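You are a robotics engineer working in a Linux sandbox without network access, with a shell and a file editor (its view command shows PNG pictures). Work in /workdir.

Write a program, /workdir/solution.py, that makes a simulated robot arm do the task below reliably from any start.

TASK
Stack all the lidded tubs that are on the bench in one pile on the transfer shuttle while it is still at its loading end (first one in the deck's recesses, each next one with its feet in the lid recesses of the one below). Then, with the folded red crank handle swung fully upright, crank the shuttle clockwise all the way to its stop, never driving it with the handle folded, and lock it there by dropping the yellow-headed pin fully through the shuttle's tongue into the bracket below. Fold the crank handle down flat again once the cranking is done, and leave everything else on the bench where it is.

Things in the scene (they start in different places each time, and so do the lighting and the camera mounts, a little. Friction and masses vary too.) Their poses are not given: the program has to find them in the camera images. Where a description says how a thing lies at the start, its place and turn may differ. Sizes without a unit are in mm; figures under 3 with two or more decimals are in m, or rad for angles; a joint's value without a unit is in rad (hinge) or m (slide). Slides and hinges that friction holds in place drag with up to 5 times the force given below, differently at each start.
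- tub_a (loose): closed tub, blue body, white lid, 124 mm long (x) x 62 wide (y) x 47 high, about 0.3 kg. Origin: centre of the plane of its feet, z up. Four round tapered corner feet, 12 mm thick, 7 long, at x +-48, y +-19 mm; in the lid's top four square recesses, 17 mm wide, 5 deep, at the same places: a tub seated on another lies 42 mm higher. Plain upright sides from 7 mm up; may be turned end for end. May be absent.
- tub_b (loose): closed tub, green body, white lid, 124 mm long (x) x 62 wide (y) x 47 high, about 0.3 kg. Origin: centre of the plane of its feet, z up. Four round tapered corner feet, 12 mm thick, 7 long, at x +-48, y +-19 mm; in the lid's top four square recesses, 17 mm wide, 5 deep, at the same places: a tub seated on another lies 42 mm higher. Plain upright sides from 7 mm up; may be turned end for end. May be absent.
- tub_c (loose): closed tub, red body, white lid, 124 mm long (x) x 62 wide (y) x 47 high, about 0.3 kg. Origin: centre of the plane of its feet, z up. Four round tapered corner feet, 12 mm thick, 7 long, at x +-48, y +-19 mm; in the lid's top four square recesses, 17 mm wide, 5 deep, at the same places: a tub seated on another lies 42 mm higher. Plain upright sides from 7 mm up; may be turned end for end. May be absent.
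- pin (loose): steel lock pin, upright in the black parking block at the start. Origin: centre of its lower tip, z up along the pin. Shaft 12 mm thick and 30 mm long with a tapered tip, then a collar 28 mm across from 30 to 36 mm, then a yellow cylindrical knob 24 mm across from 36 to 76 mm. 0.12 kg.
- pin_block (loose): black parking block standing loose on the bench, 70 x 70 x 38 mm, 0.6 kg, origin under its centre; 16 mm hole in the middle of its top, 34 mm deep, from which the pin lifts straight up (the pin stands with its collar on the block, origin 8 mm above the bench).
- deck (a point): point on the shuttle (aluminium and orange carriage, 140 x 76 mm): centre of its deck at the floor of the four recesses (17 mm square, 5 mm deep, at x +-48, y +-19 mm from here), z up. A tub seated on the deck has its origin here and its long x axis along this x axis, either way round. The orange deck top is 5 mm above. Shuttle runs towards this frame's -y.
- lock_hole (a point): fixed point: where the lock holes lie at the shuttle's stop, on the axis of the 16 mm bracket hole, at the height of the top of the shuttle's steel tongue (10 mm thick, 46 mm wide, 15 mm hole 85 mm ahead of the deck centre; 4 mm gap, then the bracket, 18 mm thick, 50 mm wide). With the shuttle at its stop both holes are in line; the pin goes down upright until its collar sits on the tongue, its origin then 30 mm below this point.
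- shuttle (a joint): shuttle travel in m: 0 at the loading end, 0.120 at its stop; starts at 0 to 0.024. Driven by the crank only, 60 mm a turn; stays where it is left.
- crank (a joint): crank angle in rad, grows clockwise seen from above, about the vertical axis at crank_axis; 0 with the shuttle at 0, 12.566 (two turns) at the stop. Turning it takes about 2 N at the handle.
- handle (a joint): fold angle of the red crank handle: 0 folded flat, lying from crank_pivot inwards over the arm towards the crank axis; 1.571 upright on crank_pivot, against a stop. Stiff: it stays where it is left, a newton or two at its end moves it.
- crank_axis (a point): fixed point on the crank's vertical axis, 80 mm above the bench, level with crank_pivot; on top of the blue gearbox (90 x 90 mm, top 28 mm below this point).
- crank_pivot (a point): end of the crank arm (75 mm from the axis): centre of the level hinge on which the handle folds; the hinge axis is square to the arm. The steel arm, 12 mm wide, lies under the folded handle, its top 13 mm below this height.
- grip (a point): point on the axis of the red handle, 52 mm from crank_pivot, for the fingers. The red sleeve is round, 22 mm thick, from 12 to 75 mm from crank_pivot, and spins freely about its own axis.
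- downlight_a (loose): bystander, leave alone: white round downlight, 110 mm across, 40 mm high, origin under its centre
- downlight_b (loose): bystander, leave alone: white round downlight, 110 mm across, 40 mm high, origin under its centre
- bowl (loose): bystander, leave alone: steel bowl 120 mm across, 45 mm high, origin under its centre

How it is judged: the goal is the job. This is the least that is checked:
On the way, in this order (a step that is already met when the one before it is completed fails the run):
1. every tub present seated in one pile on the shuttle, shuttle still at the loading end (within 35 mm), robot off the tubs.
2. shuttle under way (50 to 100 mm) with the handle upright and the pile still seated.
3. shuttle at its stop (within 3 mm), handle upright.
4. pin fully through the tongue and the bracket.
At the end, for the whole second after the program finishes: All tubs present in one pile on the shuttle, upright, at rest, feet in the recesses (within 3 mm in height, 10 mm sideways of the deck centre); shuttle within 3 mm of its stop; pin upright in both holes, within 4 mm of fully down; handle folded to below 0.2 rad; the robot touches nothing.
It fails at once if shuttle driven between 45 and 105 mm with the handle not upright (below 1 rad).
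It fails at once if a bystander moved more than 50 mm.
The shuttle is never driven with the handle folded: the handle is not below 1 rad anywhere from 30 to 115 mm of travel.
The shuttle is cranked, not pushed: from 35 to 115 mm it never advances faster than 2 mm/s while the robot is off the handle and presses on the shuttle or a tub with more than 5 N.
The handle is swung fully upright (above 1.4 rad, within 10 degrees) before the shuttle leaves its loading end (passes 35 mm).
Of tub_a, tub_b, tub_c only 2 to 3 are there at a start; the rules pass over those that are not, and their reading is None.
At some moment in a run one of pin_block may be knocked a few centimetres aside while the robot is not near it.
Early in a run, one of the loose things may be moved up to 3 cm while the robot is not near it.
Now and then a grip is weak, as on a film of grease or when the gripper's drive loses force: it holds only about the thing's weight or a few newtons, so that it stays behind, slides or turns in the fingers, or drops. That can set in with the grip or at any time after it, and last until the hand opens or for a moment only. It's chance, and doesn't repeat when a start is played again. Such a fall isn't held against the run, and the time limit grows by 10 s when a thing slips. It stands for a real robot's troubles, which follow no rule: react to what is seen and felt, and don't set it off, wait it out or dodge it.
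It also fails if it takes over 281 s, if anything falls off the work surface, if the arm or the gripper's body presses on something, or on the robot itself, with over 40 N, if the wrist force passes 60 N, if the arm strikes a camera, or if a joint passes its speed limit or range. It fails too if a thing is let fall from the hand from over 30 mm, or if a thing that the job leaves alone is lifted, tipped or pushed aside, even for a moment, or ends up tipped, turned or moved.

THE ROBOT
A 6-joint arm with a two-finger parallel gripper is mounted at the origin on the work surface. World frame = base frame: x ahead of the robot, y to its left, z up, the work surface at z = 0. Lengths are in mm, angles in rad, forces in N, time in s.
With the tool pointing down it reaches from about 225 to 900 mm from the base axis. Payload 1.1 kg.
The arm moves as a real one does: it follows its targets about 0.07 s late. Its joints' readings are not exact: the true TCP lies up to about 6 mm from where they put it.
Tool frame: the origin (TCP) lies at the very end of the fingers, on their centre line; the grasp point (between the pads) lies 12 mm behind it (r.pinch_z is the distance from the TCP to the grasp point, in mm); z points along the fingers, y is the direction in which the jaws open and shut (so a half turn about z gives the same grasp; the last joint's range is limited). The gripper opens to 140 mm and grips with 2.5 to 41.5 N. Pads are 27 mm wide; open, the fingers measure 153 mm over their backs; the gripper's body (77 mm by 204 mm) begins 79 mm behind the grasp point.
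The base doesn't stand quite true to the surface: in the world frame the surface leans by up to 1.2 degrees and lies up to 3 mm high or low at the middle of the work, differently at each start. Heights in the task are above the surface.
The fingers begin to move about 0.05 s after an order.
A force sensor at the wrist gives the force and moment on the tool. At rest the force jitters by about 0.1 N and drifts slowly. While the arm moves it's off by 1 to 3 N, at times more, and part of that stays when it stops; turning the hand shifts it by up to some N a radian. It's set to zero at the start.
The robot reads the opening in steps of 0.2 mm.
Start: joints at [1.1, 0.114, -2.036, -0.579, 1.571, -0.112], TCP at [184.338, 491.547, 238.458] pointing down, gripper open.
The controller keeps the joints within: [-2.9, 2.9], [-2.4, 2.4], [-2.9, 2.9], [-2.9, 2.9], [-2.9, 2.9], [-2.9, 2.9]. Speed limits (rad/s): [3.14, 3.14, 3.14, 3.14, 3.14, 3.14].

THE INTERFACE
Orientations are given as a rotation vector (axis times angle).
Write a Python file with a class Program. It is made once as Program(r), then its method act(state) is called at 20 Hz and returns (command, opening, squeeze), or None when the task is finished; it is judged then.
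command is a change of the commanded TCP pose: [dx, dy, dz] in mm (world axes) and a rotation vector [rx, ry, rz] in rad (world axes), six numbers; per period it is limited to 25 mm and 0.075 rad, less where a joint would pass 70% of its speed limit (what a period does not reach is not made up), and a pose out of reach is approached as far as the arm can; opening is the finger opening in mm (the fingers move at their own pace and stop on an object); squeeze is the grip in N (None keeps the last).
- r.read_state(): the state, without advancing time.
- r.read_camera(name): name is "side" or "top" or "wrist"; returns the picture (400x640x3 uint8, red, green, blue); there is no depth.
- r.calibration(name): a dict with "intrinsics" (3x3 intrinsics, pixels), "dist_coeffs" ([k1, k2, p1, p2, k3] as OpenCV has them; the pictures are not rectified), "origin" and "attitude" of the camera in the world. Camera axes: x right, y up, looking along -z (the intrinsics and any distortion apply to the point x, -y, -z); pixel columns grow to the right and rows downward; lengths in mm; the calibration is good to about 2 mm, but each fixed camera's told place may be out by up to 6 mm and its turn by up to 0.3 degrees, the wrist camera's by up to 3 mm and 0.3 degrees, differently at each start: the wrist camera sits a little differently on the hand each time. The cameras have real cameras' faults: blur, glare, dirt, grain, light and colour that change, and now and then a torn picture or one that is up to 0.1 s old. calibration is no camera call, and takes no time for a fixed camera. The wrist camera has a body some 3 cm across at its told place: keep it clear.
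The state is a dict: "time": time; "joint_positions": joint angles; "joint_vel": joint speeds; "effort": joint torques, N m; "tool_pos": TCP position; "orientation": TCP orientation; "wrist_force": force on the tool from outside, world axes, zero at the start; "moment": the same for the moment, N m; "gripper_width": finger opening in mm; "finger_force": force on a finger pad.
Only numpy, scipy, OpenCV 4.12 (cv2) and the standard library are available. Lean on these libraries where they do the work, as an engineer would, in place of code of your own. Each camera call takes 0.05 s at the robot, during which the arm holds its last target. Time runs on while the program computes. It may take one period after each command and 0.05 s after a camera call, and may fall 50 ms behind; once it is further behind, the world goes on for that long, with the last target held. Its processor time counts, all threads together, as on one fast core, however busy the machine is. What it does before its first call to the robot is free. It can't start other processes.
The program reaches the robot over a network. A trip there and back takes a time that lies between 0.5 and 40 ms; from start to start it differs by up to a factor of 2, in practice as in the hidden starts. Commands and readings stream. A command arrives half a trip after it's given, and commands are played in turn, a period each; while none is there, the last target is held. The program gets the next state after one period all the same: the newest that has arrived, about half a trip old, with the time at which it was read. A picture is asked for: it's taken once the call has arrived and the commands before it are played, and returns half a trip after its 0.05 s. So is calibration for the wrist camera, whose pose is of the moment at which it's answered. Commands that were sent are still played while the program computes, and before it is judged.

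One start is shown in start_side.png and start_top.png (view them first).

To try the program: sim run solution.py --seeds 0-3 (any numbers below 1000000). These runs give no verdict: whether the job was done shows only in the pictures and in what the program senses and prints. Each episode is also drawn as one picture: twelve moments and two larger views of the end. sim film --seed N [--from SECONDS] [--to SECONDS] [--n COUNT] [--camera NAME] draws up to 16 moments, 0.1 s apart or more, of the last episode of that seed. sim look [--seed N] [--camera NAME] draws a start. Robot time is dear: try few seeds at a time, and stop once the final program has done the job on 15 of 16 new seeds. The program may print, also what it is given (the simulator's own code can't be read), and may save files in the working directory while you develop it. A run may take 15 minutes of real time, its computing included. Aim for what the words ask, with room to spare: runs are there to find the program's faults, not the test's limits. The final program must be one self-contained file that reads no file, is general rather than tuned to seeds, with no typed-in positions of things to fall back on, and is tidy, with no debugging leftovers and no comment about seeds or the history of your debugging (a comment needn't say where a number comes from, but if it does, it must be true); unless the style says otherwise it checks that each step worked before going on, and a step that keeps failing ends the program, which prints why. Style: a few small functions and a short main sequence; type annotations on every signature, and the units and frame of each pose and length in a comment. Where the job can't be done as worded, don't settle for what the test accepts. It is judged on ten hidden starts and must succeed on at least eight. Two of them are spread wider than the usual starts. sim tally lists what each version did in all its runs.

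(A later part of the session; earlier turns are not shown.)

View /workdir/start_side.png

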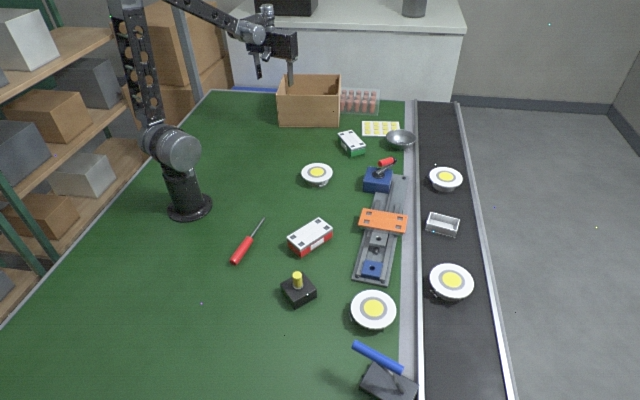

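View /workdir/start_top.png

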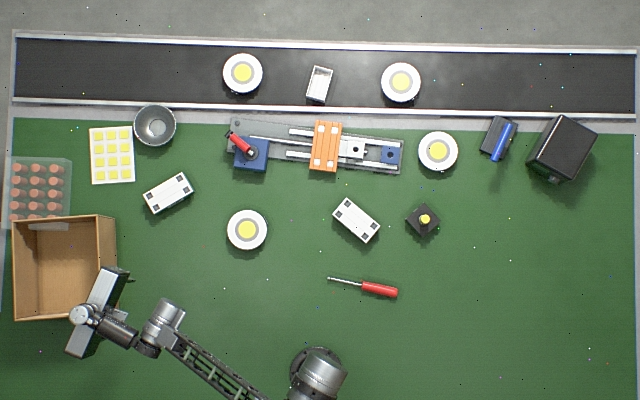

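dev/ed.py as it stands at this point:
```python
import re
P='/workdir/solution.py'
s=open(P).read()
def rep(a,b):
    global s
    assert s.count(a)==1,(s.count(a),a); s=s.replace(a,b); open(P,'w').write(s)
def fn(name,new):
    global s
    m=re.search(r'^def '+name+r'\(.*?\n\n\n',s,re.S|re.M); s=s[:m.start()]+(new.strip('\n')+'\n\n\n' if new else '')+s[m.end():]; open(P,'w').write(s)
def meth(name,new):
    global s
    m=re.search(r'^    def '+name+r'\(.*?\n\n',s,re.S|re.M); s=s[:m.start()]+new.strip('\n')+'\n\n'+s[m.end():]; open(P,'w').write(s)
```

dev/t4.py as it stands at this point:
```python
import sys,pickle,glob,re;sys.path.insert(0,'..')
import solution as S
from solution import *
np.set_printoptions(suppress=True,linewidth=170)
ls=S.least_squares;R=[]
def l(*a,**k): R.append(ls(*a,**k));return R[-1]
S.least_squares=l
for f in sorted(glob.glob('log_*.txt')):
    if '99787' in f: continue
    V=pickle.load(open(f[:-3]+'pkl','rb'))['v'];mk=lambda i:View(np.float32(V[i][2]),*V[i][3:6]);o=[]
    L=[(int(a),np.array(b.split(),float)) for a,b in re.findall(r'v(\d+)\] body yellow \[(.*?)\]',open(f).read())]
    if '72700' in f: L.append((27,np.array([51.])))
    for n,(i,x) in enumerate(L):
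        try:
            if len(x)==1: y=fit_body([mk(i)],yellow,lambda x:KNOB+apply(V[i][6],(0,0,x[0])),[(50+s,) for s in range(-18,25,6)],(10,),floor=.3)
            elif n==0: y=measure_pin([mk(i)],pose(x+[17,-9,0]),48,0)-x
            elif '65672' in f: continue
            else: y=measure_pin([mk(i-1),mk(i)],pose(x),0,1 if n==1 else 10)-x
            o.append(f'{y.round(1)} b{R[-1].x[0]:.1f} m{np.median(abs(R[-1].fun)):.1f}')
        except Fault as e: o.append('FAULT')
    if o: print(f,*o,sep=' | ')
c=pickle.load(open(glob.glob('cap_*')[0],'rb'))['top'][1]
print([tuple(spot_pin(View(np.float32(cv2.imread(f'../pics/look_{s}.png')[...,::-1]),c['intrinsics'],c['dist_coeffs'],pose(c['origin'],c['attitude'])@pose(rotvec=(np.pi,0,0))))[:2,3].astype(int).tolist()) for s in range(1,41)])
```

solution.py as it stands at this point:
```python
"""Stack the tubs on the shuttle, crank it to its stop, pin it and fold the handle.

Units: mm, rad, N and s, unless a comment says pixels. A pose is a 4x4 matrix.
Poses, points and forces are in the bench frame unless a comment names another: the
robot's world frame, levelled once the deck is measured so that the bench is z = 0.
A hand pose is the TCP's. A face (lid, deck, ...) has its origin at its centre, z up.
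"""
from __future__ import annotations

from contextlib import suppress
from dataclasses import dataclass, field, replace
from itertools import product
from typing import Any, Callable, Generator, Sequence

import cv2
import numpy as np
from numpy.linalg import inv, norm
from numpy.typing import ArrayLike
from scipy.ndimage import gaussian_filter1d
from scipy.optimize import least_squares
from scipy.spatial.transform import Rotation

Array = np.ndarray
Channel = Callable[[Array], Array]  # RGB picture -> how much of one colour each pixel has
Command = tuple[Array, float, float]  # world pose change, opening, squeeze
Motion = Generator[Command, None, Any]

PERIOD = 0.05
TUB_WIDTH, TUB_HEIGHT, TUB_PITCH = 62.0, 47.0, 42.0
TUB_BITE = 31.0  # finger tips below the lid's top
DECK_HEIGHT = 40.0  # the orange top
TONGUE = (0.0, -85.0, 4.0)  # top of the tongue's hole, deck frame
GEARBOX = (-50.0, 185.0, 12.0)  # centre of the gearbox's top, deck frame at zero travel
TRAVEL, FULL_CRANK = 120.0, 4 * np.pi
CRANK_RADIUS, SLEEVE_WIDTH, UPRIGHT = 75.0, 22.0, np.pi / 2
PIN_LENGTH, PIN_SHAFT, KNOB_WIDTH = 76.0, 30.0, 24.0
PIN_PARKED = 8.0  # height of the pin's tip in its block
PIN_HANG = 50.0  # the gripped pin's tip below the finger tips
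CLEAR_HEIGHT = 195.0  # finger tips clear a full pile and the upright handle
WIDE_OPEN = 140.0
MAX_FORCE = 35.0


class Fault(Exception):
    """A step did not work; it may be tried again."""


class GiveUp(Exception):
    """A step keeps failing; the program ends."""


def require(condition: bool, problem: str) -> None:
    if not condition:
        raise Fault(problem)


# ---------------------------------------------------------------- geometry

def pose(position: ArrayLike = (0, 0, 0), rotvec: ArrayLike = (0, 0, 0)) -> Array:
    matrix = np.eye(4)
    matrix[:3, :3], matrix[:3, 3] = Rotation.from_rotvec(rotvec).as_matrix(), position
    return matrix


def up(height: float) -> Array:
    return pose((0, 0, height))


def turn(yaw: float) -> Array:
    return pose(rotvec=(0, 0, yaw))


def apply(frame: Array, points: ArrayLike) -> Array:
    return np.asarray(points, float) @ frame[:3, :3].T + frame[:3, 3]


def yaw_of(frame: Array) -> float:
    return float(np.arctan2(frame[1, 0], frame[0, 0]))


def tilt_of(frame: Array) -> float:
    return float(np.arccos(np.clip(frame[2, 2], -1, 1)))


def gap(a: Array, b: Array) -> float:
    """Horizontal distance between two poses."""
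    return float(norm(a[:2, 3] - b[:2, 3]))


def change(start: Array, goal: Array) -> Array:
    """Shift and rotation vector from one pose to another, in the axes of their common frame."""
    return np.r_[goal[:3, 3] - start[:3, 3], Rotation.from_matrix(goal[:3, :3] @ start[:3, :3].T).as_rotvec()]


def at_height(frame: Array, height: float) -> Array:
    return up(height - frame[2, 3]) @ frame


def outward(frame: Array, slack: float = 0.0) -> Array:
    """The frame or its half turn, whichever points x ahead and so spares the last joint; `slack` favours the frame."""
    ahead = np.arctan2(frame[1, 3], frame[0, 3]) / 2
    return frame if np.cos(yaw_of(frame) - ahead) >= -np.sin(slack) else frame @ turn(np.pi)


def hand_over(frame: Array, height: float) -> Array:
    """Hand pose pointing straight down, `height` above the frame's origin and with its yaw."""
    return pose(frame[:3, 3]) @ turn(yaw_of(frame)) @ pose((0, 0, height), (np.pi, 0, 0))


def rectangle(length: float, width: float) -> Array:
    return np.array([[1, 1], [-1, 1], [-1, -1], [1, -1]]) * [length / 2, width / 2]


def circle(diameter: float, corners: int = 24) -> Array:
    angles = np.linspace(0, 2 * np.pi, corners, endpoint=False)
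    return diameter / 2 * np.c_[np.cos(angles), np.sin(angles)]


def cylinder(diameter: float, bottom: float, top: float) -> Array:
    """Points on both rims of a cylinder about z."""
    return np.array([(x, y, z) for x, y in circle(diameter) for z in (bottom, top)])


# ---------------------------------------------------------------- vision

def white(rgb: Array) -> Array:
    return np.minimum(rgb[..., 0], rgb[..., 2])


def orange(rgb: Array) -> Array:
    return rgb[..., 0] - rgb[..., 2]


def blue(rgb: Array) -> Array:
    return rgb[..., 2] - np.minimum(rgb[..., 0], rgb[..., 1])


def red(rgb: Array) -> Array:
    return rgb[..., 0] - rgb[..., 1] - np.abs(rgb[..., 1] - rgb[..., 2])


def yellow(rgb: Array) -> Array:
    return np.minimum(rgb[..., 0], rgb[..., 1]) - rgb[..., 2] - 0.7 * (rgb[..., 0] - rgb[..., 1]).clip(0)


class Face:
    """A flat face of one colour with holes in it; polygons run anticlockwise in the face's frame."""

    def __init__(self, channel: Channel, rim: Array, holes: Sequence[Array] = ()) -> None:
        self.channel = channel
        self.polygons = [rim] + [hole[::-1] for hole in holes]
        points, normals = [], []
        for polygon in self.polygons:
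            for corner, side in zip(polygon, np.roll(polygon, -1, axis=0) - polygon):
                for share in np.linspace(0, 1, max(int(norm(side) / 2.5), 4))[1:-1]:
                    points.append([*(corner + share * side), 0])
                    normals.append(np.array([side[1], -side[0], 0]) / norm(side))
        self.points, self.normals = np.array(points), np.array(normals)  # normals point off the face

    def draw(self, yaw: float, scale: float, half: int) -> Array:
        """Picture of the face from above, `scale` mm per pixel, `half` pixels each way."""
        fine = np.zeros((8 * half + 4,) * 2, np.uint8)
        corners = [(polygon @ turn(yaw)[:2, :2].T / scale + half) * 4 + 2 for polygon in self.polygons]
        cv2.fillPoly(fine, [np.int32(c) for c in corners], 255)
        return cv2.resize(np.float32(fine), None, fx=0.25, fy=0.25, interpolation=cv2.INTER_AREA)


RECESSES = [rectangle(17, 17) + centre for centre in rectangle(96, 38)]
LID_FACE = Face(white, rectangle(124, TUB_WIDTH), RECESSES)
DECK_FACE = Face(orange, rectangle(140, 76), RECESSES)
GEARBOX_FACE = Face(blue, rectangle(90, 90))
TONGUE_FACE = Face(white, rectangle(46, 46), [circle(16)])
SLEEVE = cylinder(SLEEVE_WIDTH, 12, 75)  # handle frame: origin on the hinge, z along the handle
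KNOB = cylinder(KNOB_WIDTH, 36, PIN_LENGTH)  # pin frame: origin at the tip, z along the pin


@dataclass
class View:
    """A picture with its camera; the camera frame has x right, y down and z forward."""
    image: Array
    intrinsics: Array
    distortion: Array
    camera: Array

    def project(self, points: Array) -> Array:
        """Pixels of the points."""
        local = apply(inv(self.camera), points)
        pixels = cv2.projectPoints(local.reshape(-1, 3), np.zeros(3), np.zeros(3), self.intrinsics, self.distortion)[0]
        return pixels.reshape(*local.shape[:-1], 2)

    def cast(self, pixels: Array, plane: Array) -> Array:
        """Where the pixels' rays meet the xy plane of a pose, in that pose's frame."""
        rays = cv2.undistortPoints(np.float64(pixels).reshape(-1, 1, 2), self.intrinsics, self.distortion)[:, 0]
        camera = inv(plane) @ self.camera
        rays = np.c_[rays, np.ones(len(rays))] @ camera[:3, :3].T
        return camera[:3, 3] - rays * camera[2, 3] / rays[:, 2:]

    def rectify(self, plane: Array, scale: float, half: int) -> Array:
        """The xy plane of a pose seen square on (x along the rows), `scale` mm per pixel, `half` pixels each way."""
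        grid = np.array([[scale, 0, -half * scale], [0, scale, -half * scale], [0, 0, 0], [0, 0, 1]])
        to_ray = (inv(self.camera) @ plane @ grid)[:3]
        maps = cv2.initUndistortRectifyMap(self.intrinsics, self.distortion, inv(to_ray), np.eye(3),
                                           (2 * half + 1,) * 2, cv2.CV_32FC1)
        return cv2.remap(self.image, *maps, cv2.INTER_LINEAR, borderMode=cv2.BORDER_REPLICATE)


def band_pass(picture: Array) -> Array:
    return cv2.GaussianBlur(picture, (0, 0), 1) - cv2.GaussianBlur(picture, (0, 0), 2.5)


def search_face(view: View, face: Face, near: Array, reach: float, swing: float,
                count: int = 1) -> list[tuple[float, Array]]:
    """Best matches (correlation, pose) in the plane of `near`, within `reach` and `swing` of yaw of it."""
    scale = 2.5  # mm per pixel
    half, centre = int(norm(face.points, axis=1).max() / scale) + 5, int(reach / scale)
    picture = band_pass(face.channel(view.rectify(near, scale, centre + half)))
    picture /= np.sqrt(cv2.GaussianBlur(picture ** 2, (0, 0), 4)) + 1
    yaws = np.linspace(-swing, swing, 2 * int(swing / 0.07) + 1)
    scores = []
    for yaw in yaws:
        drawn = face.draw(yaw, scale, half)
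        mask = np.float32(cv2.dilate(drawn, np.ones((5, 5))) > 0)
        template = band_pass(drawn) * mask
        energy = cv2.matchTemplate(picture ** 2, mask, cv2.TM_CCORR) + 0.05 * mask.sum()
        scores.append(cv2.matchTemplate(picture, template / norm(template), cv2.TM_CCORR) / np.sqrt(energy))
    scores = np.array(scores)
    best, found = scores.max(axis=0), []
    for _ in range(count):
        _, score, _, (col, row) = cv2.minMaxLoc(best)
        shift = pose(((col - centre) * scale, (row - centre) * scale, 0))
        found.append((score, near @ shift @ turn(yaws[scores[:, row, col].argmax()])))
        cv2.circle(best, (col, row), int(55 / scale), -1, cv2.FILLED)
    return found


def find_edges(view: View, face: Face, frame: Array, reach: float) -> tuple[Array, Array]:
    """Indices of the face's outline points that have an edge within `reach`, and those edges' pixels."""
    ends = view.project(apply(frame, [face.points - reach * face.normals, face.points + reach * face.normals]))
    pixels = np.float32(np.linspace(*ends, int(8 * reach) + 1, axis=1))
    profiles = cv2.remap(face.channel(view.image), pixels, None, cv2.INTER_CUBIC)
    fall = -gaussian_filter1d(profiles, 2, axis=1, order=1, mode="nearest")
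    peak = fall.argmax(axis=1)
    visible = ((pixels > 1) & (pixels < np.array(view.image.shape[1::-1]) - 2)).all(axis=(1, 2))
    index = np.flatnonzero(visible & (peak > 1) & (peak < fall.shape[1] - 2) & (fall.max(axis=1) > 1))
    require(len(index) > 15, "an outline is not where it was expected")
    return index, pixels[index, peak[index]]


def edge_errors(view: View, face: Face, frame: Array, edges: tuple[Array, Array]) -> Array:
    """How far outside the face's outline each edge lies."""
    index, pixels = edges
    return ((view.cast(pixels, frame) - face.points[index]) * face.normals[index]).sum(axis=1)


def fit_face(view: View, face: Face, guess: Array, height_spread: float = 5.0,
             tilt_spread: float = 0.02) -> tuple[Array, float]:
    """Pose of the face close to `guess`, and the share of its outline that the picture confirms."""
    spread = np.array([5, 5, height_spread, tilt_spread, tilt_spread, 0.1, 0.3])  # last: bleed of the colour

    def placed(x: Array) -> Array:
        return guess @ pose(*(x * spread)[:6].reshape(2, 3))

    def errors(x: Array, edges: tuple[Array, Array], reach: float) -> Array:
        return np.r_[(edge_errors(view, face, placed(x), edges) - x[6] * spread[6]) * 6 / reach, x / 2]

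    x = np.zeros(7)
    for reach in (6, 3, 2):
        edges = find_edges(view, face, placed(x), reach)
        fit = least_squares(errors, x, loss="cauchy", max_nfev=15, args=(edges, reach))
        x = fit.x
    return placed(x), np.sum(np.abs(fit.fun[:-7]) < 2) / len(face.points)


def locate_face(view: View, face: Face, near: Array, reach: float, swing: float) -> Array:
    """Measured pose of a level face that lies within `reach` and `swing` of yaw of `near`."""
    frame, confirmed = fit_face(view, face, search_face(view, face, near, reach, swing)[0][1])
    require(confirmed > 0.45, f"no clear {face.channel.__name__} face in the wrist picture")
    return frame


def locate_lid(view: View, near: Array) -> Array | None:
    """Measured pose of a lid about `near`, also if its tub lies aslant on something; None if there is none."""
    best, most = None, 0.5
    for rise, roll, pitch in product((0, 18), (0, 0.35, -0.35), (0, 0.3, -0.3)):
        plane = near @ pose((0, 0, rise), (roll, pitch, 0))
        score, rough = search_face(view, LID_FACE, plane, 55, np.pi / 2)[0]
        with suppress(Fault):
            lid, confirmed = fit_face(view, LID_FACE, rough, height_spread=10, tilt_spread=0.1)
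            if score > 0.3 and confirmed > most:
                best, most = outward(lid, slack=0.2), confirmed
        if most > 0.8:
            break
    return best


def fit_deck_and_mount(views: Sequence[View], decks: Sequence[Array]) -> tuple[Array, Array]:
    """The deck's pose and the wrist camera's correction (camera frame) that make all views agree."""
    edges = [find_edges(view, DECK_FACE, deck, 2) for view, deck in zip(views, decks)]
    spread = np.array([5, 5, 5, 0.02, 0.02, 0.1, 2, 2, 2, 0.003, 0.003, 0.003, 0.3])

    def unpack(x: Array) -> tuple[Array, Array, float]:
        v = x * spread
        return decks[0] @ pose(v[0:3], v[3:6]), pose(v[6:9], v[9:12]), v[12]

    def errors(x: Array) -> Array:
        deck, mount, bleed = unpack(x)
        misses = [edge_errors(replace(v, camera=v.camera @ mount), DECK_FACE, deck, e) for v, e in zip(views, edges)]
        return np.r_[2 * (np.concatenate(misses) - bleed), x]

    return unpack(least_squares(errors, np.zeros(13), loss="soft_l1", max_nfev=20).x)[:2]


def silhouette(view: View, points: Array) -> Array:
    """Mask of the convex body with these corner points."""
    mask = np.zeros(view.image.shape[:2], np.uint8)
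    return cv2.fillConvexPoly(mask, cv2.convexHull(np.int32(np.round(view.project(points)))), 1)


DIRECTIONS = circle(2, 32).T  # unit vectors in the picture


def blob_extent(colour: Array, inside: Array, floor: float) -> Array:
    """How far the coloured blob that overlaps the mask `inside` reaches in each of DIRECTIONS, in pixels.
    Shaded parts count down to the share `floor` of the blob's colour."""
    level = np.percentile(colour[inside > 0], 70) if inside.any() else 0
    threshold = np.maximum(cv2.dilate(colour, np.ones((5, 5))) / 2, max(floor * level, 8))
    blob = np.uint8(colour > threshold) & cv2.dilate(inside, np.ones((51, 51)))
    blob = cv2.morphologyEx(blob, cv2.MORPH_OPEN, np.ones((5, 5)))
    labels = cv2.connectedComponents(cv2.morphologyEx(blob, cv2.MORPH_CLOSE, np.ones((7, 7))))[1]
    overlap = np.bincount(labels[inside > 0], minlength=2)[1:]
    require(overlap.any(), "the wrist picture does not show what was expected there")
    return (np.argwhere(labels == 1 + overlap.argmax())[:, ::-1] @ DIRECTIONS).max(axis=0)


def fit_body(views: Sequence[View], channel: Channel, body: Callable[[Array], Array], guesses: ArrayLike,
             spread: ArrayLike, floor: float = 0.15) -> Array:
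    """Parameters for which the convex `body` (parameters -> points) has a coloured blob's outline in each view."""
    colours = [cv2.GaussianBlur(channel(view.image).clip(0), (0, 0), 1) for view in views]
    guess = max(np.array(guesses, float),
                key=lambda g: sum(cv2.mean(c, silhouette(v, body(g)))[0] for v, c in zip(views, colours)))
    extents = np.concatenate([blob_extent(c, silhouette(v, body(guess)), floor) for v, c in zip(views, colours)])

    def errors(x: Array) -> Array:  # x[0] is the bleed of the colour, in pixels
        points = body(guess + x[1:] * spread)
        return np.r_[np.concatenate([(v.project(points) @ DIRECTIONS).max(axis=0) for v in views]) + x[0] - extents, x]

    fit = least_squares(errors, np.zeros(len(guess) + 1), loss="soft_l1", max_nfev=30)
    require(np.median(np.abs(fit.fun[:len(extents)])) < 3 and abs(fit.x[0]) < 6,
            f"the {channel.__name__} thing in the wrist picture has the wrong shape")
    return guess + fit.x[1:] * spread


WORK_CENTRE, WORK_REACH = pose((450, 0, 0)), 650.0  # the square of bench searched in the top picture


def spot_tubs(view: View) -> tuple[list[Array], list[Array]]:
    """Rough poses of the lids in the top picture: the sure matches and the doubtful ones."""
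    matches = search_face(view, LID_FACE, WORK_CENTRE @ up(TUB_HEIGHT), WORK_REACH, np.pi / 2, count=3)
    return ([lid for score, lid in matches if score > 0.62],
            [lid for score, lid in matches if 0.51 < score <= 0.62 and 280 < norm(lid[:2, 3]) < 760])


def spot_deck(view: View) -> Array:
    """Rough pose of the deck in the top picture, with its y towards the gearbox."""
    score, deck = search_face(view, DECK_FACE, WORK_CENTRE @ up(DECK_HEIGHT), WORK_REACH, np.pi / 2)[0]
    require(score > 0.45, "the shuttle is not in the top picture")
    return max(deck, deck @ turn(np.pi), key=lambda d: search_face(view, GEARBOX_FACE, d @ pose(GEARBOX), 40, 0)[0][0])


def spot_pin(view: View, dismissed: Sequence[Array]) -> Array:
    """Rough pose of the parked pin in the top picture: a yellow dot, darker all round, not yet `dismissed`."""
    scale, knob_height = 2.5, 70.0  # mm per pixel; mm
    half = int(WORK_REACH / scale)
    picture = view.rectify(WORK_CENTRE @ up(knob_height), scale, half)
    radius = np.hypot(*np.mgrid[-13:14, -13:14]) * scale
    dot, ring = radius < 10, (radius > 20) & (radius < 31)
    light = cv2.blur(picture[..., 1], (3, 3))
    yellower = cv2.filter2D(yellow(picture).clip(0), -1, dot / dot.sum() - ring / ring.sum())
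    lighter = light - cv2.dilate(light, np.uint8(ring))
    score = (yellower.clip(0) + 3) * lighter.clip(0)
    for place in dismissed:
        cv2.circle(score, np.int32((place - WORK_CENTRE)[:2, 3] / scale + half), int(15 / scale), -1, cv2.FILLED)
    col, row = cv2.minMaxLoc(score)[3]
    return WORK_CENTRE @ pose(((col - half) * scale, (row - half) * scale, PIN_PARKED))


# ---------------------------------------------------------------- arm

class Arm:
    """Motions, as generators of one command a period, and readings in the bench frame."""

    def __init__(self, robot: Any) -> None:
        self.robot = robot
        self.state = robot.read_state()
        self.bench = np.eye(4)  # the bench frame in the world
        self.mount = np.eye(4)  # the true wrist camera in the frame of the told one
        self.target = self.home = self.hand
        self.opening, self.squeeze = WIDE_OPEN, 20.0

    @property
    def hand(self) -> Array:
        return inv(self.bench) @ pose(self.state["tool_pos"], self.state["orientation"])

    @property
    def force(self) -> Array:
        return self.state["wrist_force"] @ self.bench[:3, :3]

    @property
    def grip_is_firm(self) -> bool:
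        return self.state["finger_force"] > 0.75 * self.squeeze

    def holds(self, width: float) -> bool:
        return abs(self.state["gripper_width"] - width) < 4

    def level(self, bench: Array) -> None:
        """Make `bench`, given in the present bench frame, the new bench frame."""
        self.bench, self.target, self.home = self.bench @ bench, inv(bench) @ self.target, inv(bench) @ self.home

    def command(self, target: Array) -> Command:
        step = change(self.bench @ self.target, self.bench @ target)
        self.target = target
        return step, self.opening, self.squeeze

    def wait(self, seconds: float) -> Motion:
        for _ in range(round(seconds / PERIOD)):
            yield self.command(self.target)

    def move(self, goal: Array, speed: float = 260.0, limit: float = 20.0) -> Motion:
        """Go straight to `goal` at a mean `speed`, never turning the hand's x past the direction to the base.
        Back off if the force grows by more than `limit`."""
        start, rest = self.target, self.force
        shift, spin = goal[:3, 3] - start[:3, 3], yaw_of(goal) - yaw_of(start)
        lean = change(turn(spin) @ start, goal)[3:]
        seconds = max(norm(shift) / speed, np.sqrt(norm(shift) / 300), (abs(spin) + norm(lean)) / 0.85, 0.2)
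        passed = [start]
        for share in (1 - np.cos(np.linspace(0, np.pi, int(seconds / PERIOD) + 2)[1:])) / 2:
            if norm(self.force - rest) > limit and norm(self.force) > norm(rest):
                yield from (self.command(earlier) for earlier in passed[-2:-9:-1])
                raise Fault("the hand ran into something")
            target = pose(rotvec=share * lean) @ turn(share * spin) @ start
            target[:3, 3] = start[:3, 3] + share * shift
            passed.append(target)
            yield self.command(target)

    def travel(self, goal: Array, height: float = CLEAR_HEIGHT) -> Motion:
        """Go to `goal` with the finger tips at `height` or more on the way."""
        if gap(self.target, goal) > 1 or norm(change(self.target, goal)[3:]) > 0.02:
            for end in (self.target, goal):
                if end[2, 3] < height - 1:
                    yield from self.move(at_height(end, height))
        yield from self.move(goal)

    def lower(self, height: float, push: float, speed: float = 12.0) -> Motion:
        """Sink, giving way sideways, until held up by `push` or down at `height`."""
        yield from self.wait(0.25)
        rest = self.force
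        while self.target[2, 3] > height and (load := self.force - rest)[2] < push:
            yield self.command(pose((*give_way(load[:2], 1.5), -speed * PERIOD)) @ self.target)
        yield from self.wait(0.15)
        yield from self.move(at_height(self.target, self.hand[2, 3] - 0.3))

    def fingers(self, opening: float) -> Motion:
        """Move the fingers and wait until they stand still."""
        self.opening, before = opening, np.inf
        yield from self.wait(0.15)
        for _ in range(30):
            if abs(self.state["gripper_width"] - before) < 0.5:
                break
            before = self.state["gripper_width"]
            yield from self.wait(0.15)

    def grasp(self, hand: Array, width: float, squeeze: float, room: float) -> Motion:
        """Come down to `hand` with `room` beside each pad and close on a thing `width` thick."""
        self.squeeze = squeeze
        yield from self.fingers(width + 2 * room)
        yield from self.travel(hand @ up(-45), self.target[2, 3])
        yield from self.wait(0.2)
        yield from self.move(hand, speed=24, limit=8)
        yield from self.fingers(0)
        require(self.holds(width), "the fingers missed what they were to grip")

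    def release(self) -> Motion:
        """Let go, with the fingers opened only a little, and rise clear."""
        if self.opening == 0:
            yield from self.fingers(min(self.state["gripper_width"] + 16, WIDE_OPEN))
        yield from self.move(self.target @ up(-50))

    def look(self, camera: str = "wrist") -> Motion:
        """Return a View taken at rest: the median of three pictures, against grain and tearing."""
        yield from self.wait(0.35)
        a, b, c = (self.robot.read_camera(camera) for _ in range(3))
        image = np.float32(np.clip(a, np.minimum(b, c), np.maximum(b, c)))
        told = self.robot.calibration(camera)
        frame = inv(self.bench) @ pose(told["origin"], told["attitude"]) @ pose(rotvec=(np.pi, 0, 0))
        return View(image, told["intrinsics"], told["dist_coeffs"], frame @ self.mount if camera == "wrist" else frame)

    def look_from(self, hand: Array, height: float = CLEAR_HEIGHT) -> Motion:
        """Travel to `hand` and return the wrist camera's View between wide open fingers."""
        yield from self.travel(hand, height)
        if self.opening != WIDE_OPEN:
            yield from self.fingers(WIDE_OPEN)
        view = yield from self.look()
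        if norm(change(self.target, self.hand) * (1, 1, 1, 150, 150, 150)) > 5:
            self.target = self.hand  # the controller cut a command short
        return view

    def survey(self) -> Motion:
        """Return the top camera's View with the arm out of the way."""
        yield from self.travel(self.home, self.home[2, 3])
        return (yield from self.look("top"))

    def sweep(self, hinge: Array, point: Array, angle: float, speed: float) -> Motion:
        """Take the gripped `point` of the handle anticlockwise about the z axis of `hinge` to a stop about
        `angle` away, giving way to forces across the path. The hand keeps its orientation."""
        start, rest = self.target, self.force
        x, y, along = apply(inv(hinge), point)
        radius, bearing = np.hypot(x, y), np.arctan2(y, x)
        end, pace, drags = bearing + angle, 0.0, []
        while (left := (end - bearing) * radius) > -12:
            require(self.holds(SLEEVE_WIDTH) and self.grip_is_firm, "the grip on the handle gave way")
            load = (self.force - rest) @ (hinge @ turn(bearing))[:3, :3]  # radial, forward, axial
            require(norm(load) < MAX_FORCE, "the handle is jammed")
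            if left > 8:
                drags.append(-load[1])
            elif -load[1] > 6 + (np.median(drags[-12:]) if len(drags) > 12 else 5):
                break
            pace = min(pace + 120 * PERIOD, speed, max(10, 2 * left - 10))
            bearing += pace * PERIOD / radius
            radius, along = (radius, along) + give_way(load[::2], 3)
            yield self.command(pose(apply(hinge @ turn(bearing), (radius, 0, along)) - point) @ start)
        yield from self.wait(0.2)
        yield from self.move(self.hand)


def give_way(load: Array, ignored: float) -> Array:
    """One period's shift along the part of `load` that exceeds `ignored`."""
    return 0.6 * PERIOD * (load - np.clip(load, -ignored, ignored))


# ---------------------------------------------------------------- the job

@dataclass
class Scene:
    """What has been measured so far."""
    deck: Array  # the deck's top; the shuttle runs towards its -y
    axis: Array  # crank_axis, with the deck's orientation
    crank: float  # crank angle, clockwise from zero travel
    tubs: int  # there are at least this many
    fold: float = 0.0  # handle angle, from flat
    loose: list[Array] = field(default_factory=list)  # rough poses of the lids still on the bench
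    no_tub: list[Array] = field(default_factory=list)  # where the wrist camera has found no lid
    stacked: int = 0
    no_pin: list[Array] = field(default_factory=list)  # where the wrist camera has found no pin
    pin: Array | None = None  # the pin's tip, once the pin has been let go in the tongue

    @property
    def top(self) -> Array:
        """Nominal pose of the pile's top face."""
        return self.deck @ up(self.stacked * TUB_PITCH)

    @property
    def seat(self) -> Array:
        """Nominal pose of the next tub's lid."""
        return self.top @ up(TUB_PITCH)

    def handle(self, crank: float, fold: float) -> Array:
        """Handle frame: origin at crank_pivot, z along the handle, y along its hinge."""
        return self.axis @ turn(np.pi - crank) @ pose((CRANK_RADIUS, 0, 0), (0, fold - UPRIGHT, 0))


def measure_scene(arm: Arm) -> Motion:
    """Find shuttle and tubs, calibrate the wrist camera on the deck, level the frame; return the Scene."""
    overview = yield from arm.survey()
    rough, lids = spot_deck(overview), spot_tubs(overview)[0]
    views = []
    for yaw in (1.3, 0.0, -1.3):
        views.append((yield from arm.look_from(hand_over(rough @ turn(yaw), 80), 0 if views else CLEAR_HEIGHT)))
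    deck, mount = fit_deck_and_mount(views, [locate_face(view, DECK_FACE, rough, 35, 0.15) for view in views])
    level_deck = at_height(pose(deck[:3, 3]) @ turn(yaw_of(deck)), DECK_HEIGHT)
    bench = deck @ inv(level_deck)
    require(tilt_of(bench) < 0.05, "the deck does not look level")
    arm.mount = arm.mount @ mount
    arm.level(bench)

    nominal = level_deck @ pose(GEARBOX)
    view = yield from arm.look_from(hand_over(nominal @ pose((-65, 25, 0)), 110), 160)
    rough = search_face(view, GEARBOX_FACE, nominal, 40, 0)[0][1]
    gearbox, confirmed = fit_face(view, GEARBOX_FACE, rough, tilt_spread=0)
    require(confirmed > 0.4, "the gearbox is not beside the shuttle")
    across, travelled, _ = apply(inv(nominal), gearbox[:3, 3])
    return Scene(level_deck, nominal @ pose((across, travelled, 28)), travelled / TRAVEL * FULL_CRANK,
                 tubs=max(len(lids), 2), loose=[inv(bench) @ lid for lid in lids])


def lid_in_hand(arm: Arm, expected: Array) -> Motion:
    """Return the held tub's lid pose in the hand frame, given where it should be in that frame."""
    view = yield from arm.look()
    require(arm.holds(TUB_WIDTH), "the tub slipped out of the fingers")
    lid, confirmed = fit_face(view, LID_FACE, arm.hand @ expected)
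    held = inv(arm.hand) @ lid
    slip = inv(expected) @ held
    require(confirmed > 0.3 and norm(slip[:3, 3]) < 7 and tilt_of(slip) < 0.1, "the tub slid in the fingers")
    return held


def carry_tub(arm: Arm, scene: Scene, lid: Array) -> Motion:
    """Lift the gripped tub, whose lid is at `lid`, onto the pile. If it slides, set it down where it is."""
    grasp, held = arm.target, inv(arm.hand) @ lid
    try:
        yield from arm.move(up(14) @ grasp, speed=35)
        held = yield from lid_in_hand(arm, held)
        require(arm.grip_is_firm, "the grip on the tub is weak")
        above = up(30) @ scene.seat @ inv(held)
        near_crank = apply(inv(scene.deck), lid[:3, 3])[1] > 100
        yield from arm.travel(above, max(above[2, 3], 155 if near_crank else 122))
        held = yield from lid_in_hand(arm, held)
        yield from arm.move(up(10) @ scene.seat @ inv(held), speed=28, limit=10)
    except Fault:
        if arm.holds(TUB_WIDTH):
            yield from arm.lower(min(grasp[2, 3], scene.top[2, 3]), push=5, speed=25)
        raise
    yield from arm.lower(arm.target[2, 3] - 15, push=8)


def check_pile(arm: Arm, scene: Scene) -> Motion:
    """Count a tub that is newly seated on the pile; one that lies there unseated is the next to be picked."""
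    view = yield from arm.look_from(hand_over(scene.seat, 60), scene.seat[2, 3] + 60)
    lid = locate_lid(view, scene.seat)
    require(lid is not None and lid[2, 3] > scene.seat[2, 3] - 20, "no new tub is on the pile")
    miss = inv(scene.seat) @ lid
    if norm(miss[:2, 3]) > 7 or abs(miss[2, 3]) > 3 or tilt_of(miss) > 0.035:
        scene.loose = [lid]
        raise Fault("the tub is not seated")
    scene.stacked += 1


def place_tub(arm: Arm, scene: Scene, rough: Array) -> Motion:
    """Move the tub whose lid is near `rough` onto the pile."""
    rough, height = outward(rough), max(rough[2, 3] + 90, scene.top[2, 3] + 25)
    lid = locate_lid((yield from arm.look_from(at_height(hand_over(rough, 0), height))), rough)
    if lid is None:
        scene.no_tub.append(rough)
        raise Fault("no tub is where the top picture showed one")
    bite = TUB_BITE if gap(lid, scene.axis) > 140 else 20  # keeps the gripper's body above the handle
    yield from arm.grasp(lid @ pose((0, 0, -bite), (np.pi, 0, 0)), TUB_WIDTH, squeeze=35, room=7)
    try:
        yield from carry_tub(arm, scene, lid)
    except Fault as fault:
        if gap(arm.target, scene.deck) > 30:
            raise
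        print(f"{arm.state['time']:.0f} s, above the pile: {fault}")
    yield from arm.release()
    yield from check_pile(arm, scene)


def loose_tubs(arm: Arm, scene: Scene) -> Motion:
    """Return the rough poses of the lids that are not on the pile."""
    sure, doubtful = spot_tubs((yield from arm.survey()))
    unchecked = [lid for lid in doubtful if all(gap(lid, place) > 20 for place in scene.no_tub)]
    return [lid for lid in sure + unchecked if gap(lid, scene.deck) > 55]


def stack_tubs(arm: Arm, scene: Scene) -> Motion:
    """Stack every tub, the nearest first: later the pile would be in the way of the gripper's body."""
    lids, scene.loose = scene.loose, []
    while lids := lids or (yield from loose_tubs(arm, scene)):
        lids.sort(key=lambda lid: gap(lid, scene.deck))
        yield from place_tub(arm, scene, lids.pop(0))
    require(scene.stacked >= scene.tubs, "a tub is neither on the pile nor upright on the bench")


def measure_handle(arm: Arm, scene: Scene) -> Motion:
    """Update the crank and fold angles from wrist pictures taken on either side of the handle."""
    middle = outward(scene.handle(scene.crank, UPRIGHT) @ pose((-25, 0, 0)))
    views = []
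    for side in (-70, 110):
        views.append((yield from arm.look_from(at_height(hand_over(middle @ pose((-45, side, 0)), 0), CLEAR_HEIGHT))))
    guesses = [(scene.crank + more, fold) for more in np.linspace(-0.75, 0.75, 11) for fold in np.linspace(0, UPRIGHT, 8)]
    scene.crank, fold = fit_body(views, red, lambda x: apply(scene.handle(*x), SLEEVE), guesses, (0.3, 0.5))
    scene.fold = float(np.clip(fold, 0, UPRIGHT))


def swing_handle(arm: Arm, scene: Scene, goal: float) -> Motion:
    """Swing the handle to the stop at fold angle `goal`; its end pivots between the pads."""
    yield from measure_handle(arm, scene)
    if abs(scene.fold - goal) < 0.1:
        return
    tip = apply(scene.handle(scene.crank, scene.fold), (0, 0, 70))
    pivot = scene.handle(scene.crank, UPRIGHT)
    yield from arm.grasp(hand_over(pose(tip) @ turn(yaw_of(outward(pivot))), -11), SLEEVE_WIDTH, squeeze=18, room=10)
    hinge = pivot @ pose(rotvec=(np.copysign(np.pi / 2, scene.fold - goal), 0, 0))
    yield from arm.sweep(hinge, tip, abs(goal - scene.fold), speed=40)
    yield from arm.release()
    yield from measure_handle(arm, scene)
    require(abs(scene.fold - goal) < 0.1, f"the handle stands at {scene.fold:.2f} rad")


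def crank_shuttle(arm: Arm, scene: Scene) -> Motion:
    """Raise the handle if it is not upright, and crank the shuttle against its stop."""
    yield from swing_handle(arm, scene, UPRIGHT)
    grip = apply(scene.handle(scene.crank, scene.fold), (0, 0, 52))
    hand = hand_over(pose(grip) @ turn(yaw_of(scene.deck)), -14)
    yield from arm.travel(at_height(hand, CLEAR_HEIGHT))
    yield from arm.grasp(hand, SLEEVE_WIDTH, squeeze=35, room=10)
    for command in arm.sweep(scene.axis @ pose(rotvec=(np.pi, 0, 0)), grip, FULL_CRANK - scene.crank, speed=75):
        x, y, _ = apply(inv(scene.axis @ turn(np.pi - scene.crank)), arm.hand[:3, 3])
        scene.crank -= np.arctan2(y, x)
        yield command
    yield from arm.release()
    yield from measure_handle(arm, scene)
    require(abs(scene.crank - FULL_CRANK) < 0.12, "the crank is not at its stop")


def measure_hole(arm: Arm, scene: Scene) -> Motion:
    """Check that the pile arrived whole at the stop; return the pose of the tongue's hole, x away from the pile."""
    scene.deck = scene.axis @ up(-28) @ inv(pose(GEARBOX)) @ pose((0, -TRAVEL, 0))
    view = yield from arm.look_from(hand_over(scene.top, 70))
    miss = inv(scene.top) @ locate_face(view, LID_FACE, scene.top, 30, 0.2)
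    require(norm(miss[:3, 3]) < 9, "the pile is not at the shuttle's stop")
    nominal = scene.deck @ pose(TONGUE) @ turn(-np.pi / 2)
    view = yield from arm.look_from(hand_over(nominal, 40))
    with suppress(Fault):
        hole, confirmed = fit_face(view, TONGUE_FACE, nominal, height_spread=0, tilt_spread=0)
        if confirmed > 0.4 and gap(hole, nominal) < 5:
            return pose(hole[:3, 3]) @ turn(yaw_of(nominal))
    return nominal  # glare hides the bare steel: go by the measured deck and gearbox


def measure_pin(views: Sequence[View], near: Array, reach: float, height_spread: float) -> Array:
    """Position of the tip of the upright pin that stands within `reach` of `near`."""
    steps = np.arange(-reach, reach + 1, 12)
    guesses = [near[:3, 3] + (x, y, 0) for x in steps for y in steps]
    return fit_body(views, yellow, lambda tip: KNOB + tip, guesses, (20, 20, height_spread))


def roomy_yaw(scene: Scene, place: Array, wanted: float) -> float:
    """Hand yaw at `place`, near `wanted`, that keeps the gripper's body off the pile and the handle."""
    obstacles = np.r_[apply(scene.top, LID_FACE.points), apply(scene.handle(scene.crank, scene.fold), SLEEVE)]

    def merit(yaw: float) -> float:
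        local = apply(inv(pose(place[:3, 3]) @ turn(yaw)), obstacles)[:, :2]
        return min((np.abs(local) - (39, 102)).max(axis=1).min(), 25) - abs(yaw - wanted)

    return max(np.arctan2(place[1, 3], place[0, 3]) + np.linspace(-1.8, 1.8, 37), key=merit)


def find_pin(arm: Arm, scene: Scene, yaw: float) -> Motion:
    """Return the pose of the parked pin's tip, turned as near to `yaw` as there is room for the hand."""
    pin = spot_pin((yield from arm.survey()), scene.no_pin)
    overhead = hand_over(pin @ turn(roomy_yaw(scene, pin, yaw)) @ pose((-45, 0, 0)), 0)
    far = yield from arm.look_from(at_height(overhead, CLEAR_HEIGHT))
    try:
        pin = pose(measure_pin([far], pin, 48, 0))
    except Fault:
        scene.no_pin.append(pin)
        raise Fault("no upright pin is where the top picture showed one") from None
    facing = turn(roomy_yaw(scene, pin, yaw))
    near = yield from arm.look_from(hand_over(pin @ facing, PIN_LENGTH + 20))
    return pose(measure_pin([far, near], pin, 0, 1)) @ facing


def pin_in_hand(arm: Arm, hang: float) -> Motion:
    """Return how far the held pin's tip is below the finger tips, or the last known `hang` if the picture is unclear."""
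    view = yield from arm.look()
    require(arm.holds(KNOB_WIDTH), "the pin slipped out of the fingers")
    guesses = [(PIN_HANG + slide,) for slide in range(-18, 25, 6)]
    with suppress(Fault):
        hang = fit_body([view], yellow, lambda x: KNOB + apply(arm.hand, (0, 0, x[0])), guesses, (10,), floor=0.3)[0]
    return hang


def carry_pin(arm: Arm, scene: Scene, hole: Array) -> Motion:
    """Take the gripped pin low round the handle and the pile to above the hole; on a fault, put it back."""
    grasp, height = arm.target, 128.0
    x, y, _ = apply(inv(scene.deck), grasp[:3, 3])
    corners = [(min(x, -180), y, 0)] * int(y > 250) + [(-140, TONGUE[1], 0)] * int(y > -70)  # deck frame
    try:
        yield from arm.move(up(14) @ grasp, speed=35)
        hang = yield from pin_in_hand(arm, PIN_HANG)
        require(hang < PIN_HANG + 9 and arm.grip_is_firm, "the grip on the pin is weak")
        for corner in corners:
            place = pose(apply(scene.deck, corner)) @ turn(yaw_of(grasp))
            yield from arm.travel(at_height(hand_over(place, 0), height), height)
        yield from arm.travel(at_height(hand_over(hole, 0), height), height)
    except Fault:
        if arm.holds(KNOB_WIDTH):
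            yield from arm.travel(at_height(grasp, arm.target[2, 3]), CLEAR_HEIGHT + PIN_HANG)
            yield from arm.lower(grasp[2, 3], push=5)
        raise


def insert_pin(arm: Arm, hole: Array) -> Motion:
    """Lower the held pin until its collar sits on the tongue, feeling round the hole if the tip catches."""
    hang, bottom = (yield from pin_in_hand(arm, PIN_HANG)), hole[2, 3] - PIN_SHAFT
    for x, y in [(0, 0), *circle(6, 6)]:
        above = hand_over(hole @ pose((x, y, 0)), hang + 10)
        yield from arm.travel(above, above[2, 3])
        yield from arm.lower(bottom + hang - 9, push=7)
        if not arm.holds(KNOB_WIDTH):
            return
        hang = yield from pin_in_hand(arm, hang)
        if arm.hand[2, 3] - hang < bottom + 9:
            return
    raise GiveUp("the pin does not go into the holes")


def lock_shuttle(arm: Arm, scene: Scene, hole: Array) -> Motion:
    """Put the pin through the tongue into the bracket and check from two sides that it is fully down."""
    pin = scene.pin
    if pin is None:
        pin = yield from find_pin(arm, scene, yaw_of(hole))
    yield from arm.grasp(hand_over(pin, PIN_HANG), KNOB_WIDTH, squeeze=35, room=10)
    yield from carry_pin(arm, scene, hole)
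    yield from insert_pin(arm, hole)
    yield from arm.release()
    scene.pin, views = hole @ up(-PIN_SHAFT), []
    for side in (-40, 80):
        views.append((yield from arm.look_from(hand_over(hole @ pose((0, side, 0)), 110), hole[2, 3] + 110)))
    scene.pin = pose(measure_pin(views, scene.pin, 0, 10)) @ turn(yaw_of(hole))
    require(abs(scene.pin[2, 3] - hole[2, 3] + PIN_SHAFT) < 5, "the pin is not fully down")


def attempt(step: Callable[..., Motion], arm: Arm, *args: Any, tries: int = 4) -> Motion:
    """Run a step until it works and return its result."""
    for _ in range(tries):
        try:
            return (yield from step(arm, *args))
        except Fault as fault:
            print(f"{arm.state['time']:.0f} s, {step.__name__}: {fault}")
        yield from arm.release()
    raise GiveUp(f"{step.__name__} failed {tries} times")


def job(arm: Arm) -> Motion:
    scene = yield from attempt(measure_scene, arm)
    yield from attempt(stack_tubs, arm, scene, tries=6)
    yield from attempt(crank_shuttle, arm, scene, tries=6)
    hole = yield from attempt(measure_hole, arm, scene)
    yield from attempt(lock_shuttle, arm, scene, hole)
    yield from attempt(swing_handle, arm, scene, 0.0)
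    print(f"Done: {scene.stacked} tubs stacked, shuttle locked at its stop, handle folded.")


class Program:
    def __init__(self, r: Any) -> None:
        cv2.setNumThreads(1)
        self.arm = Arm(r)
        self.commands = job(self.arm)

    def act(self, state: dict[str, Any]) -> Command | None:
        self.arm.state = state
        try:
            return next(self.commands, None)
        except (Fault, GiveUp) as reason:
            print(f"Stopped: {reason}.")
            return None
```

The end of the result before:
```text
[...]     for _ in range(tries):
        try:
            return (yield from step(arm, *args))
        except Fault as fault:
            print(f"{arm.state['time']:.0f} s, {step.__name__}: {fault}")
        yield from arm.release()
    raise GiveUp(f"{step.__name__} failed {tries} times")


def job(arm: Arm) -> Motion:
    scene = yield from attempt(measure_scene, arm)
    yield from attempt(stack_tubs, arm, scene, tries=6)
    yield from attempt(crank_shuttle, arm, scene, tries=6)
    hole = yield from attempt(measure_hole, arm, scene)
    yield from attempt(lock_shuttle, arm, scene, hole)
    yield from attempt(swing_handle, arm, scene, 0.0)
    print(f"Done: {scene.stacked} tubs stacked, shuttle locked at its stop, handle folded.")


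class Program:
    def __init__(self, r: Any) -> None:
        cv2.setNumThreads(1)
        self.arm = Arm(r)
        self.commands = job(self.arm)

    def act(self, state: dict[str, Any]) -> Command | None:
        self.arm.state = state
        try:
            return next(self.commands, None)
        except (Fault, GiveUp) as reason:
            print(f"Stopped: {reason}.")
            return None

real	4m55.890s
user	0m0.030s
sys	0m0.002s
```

```bash
cd /workdir/dev; cat > t6.py <<'E'
import sys,pickle,glob,re;sys.path.insert(0,'..')
from solution import *
C=pickle.load(open(glob.glob('cap_*')[0],'rb'));T=[]
def mk(n,s):
    c=C[n][1];return View(np.float32(cv2.imread(f'{n}/look_{s}.png')[...,::-1]),c['intrinsics'],c['dist_coeffs'],pose(c['origin'],c['attitude'])@pose(rotvec=(np.pi,0,0)))
for s in range(1,81):
    v=mk('top',s);im=np.uint8(v.image[...,::-1]).copy()
    m=cv2.morphologyEx(np.uint8(cv2.blur(v.image[...,0]-v.image[...,1],(3,3))>10),cv2.MORPH_OPEN,np.ones((3,3)));m[:,160:]=0;m[:195]=0
    n,l,st,_=cv2.connectedComponentsWithStats(m);D=cv2.distanceTransform(np.uint8(l!=1+st[1:,4].argmax()),cv2.DIST_L2,5);d=999
    for lid in spot_tubs(v)[0]:
        p=apply(lid,np.c_[rectangle(77,204),[65]*4]);d=min(d,D[silhouette(v,p)>0].min()*2.7);cv2.polylines(im,[np.int32(v.project(p))],True,(255,0,255))
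    T.append((d,s,im[110:350,:280]))
T.sort(key=lambda t:t[0]);print([(round(t[0]),t[1]) for t in T[:12]])
cv2.imwrite('m.png',cv2.resize(np.hstack([t[2] for t in T[:3]]),None,fx=2,fy=2))
E
python3 t6.py
```

View /workdir/dev/m.png

```text
[(14, 10), (17, 24), (22, 51), (26, 25), (33, 19), (44, 22), (44, 7), (56, 69), (56, 77), (61, 6), (61, 3), (65, 35)]
```

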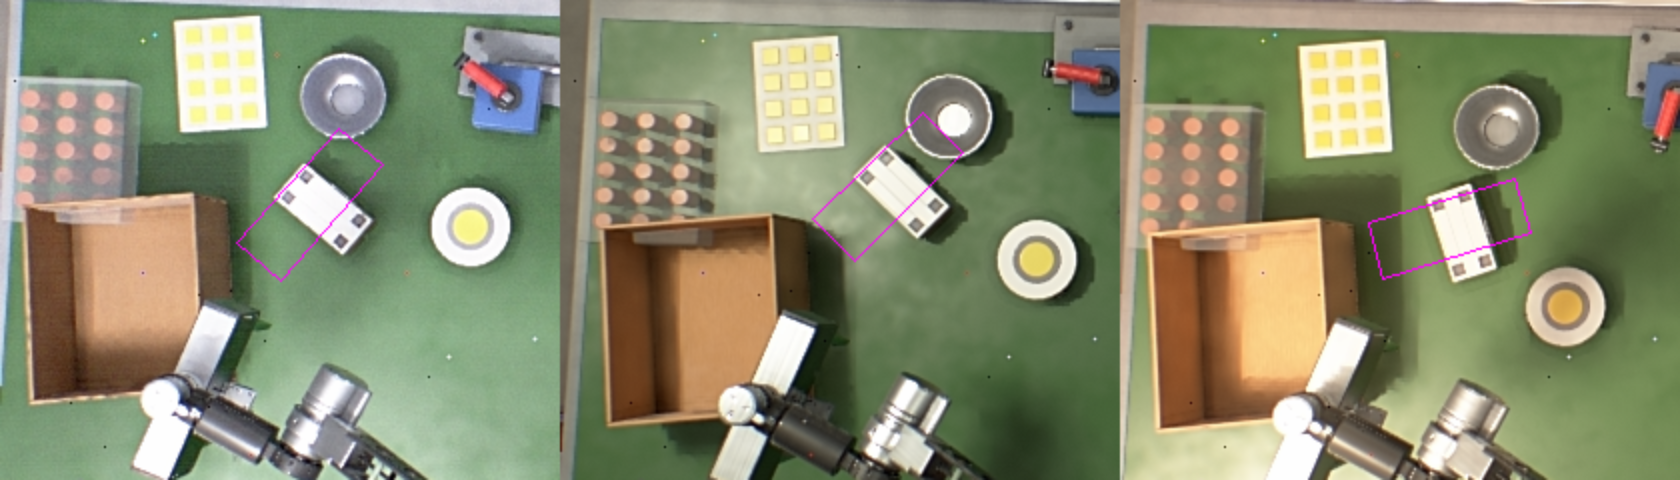

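```bash
cd /workdir/dev; cat > e7.py <<'E'
from ed import *
fn('measure_scene','''
def measure_deck(arm: Arm, rough: Array) -> Motion:
    """View the deck from three sides to calibrate the wrist camera and level the frame; return the deck's pose."""
    views = []
    for yaw in (1.3, 0.0, -1.3):
        views.append((yield from arm.look_from(hand_over(rough @ turn(yaw), 80), 0 if views else CLEAR_HEIGHT)))
    deck, mount = fit_deck_and_mount(views, [locate_face(view, DECK_FACE, rough, 35, 0.15) for view in views])
    level_deck = at_height(pose(deck[:3, 3]) @ turn(yaw_of(deck)), DECK_HEIGHT)
    require(tilt_of(deck) < 0.05, "the deck does not look level")
    arm.mount = arm.mount @ mount
    arm.level(deck @ inv(level_deck))
    return level_deck


def measure_scene(arm: Arm) -> Motion:
    """Find the tubs, the deck and the gearbox; return the Scene."""
    overview = yield from arm.survey()
    lids, _ = spot_tubs(overview)
    deck = yield from measure_deck(arm, spot_deck(overview))
    nominal = deck @ pose(GEARBOX)
    view = yield from arm.look_from(hand_over(nominal @ pose((-65, 25, 0)), 110), 160)
    rough = search_face(view, GEARBOX_FACE, nominal, 40, 0)[0][1]
    gearbox, confirmed = fit_face(view, GEARBOX_FACE, rough, tilt_spread=0)
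    require(confirmed > 0.4, "the gearbox is not beside the shuttle")
    across, travelled, _ = apply(inv(nominal), gearbox[:3, 3])
    return Scene(deck, axis=nominal @ pose((across, travelled, AXIS_RISE)), crank=travelled / TRAVEL * FULL_CRANK,
                 tubs=max(len(lids), 2), loose=lids)
''')
rep('up(-28)','up(-AXIS_RISE)')
rep('TRAVEL, FULL_CRANK =',"AXIS_RISE = 28.0  # crank_axis above the gearbox's top\nTRAVEL, FULL_CRANK =")
rep('''    guesses = [(scene.crank + more, fold) for more in np.linspace(-0.75, 0.75, 11) for fold in np.linspace(0, UPRIGHT, 8)]''','''    guesses = list(product(scene.crank + np.linspace(-0.75, 0.75, 11), np.linspace(0, UPRIGHT, 8)))''')
rep("or the last known `hang` if the picture is unclear","or `hang` if the picture is unclear")
rep('''    corners = [(min(x, -180), y, 0)] * int(y > 250) + [(-140, TONGUE[1], 0)] * int(y > -70)  # deck frame
''','''    corners = []  # deck frame
    if y > 250:  # behind the handle
        corners.append((min(x, -180), y, 0))
    if y > -70:  # behind the pile
        corners.append((-140, TONGUE[1], 0))
''')
rep('''    stacked: int = 0
''','''    stacked: int = 0  # tubs seated on the pile
''')
rep('''print(f"Done: {scene.stacked} tubs stacked, shuttle locked at its stop, handle folded.")''','''print(f"Done: {scene.stacked} tubs stacked, crank at {scene.crank:.2f} rad, "
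          f"pin {hole[2, 3] - scene.pin[2, 3]:.0f} mm down, handle at {scene.fold:.2f} rad.")''')
E
python3 e7.py; cd ..; awk 'length>120' solution.py; python3 -c "import solution"; time sim run solution.py --seeds 1000-1007
```

```text
seed 1000: ran (154.54 s, 1.67 s of it while the program computed)
  peaks (forces smoothed over 0.04 s; joint_speed as a share of its limit): {'wrist_N': 14.92, 'joint_speed': 0.56}
  printed:
    Done: 3 tubs stacked, crank at 12.57 rad, pin 30 mm down, handle at 0.01 rad.
seed 1001: ran (142.01 s, 1.52 s of it while the program computed)
  peaks (forces smoothed over 0.04 s; joint_speed as a share of its limit): {'wrist_N': 15.65, 'joint_speed': 0.44}
  printed:
    Done: 2 tubs stacked, crank at 12.57 rad, pin 27 mm down, handle at 0.00 rad.
seed 1002: ran (144.61 s, 1.62 s of it while the program computed)
  peaks (forces smoothed over 0.04 s; joint_speed as a share of its limit): {'wrist_N': 14.51, 'joint_speed': 0.62}
  printed:
    Done: 2 tubs stacked, crank at 12.58 rad, pin 29 mm down, handle at 0.00 rad.
seed 1003: ran (144.35 s, 1.57 s of it while the program computed)
  peaks (forces smoothed over 0.04 s; joint_speed as a share of its limit): {'wrist_N': 17.11, 'joint_speed': 0.42}
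  printed:
    Done: 2 tubs stacked, crank at 12.57 rad, pin 31 mm down, handle at 0.04 rad.
seed 1004: ran (190.73 s, 1.71 s of it while the program computed)
  peaks (forces smoothed over 0.04 s; joint_speed as a share of its limit): {'wrist_N': 14.43, 'joint_speed': 0.42}
  printed:
    138 s, lock_shuttle: the yellow thing in the wrist picture has the wrong shape
    154 s, lock_shuttle: the yellow thing in the wrist picture has the wrong shape
    Done: 3 tubs stacked, crank at 12.58 rad, pin 30 mm down, handle at 0.00 rad.
seed 1005: ran (155.39 s, 1.82 s of it while the program computed)
  peaks (forces smoothed over 0.04 s; joint_speed as a share of its limit): {'wrist_N': 13.79, 'joint_speed': 0.42}
  printed:
    123 s, lock_shuttle: the yellow thing in the wrist picture has the wrong shape
    133 s, lock_shuttle: the yellow thing in the wrist picture has the wrong shape
    143 s, lock_shuttle: the yellow thing in the wrist picture has the wrong shape
    153 s, lock_shuttle: the yellow thing in the wrist picture has the wrong shape
    Stopped: lock_shuttle failed 4 times.
seed 1006: ran (141.85 s, 1.54 s of it while the program computed)
  peaks (forces smoothed over 0.04 s; joint_speed as a share of its limit): {'wrist_N': 16.49, 'joint_speed': 0.6}
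  printed:
    Done: 2 tubs stacked, crank at 12.57 rad, pin 30 mm down, handle at 0.01 rad.
seed 1007: ran (172.46 s, 1.8 s of it while the program computed)
  peaks (forces smoothed over 0.04 s; joint_speed as a share of its limit): {'wrist_N': 17.3, 'joint_speed': 0.52}
  printed:
    160 s, swing_handle: the red thing in the wrist picture has the wrong shape
    164 s, swing_handle: the red thing in the wrist picture has the wrong shape
    167 s, swing_handle: the red thing in the wrist picture has the wrong shape
    170 s, swing_handle: the red thing in the wrist picture has the wrong shape
    Stopped: swing_handle failed 4 times.
seed 1000 drawn, picture: /workdir/pics/film_29_1000.png
seed 1001 drawn, picture: /workdir/pics/film_29_1001.png
seed 1002 drawn, picture: /workdir/pics/film_29_1002.png
seed 1003 drawn, picture: /workdir/pics/film_29_1003.png
seed 1004 drawn, picture: /workdir/pics/film_29_1004.png
seed 1005 drawn, picture: /workdir/pics/film_29_1005.png
seed 1006 drawn, picture: /workdir/pics/film_29_1006.png
seed 1007 drawn, picture: /workdir/pics/film_29_1007.png
8 run

real	8m39.117s
user	0m0.020s
sys	0m0.012s
```

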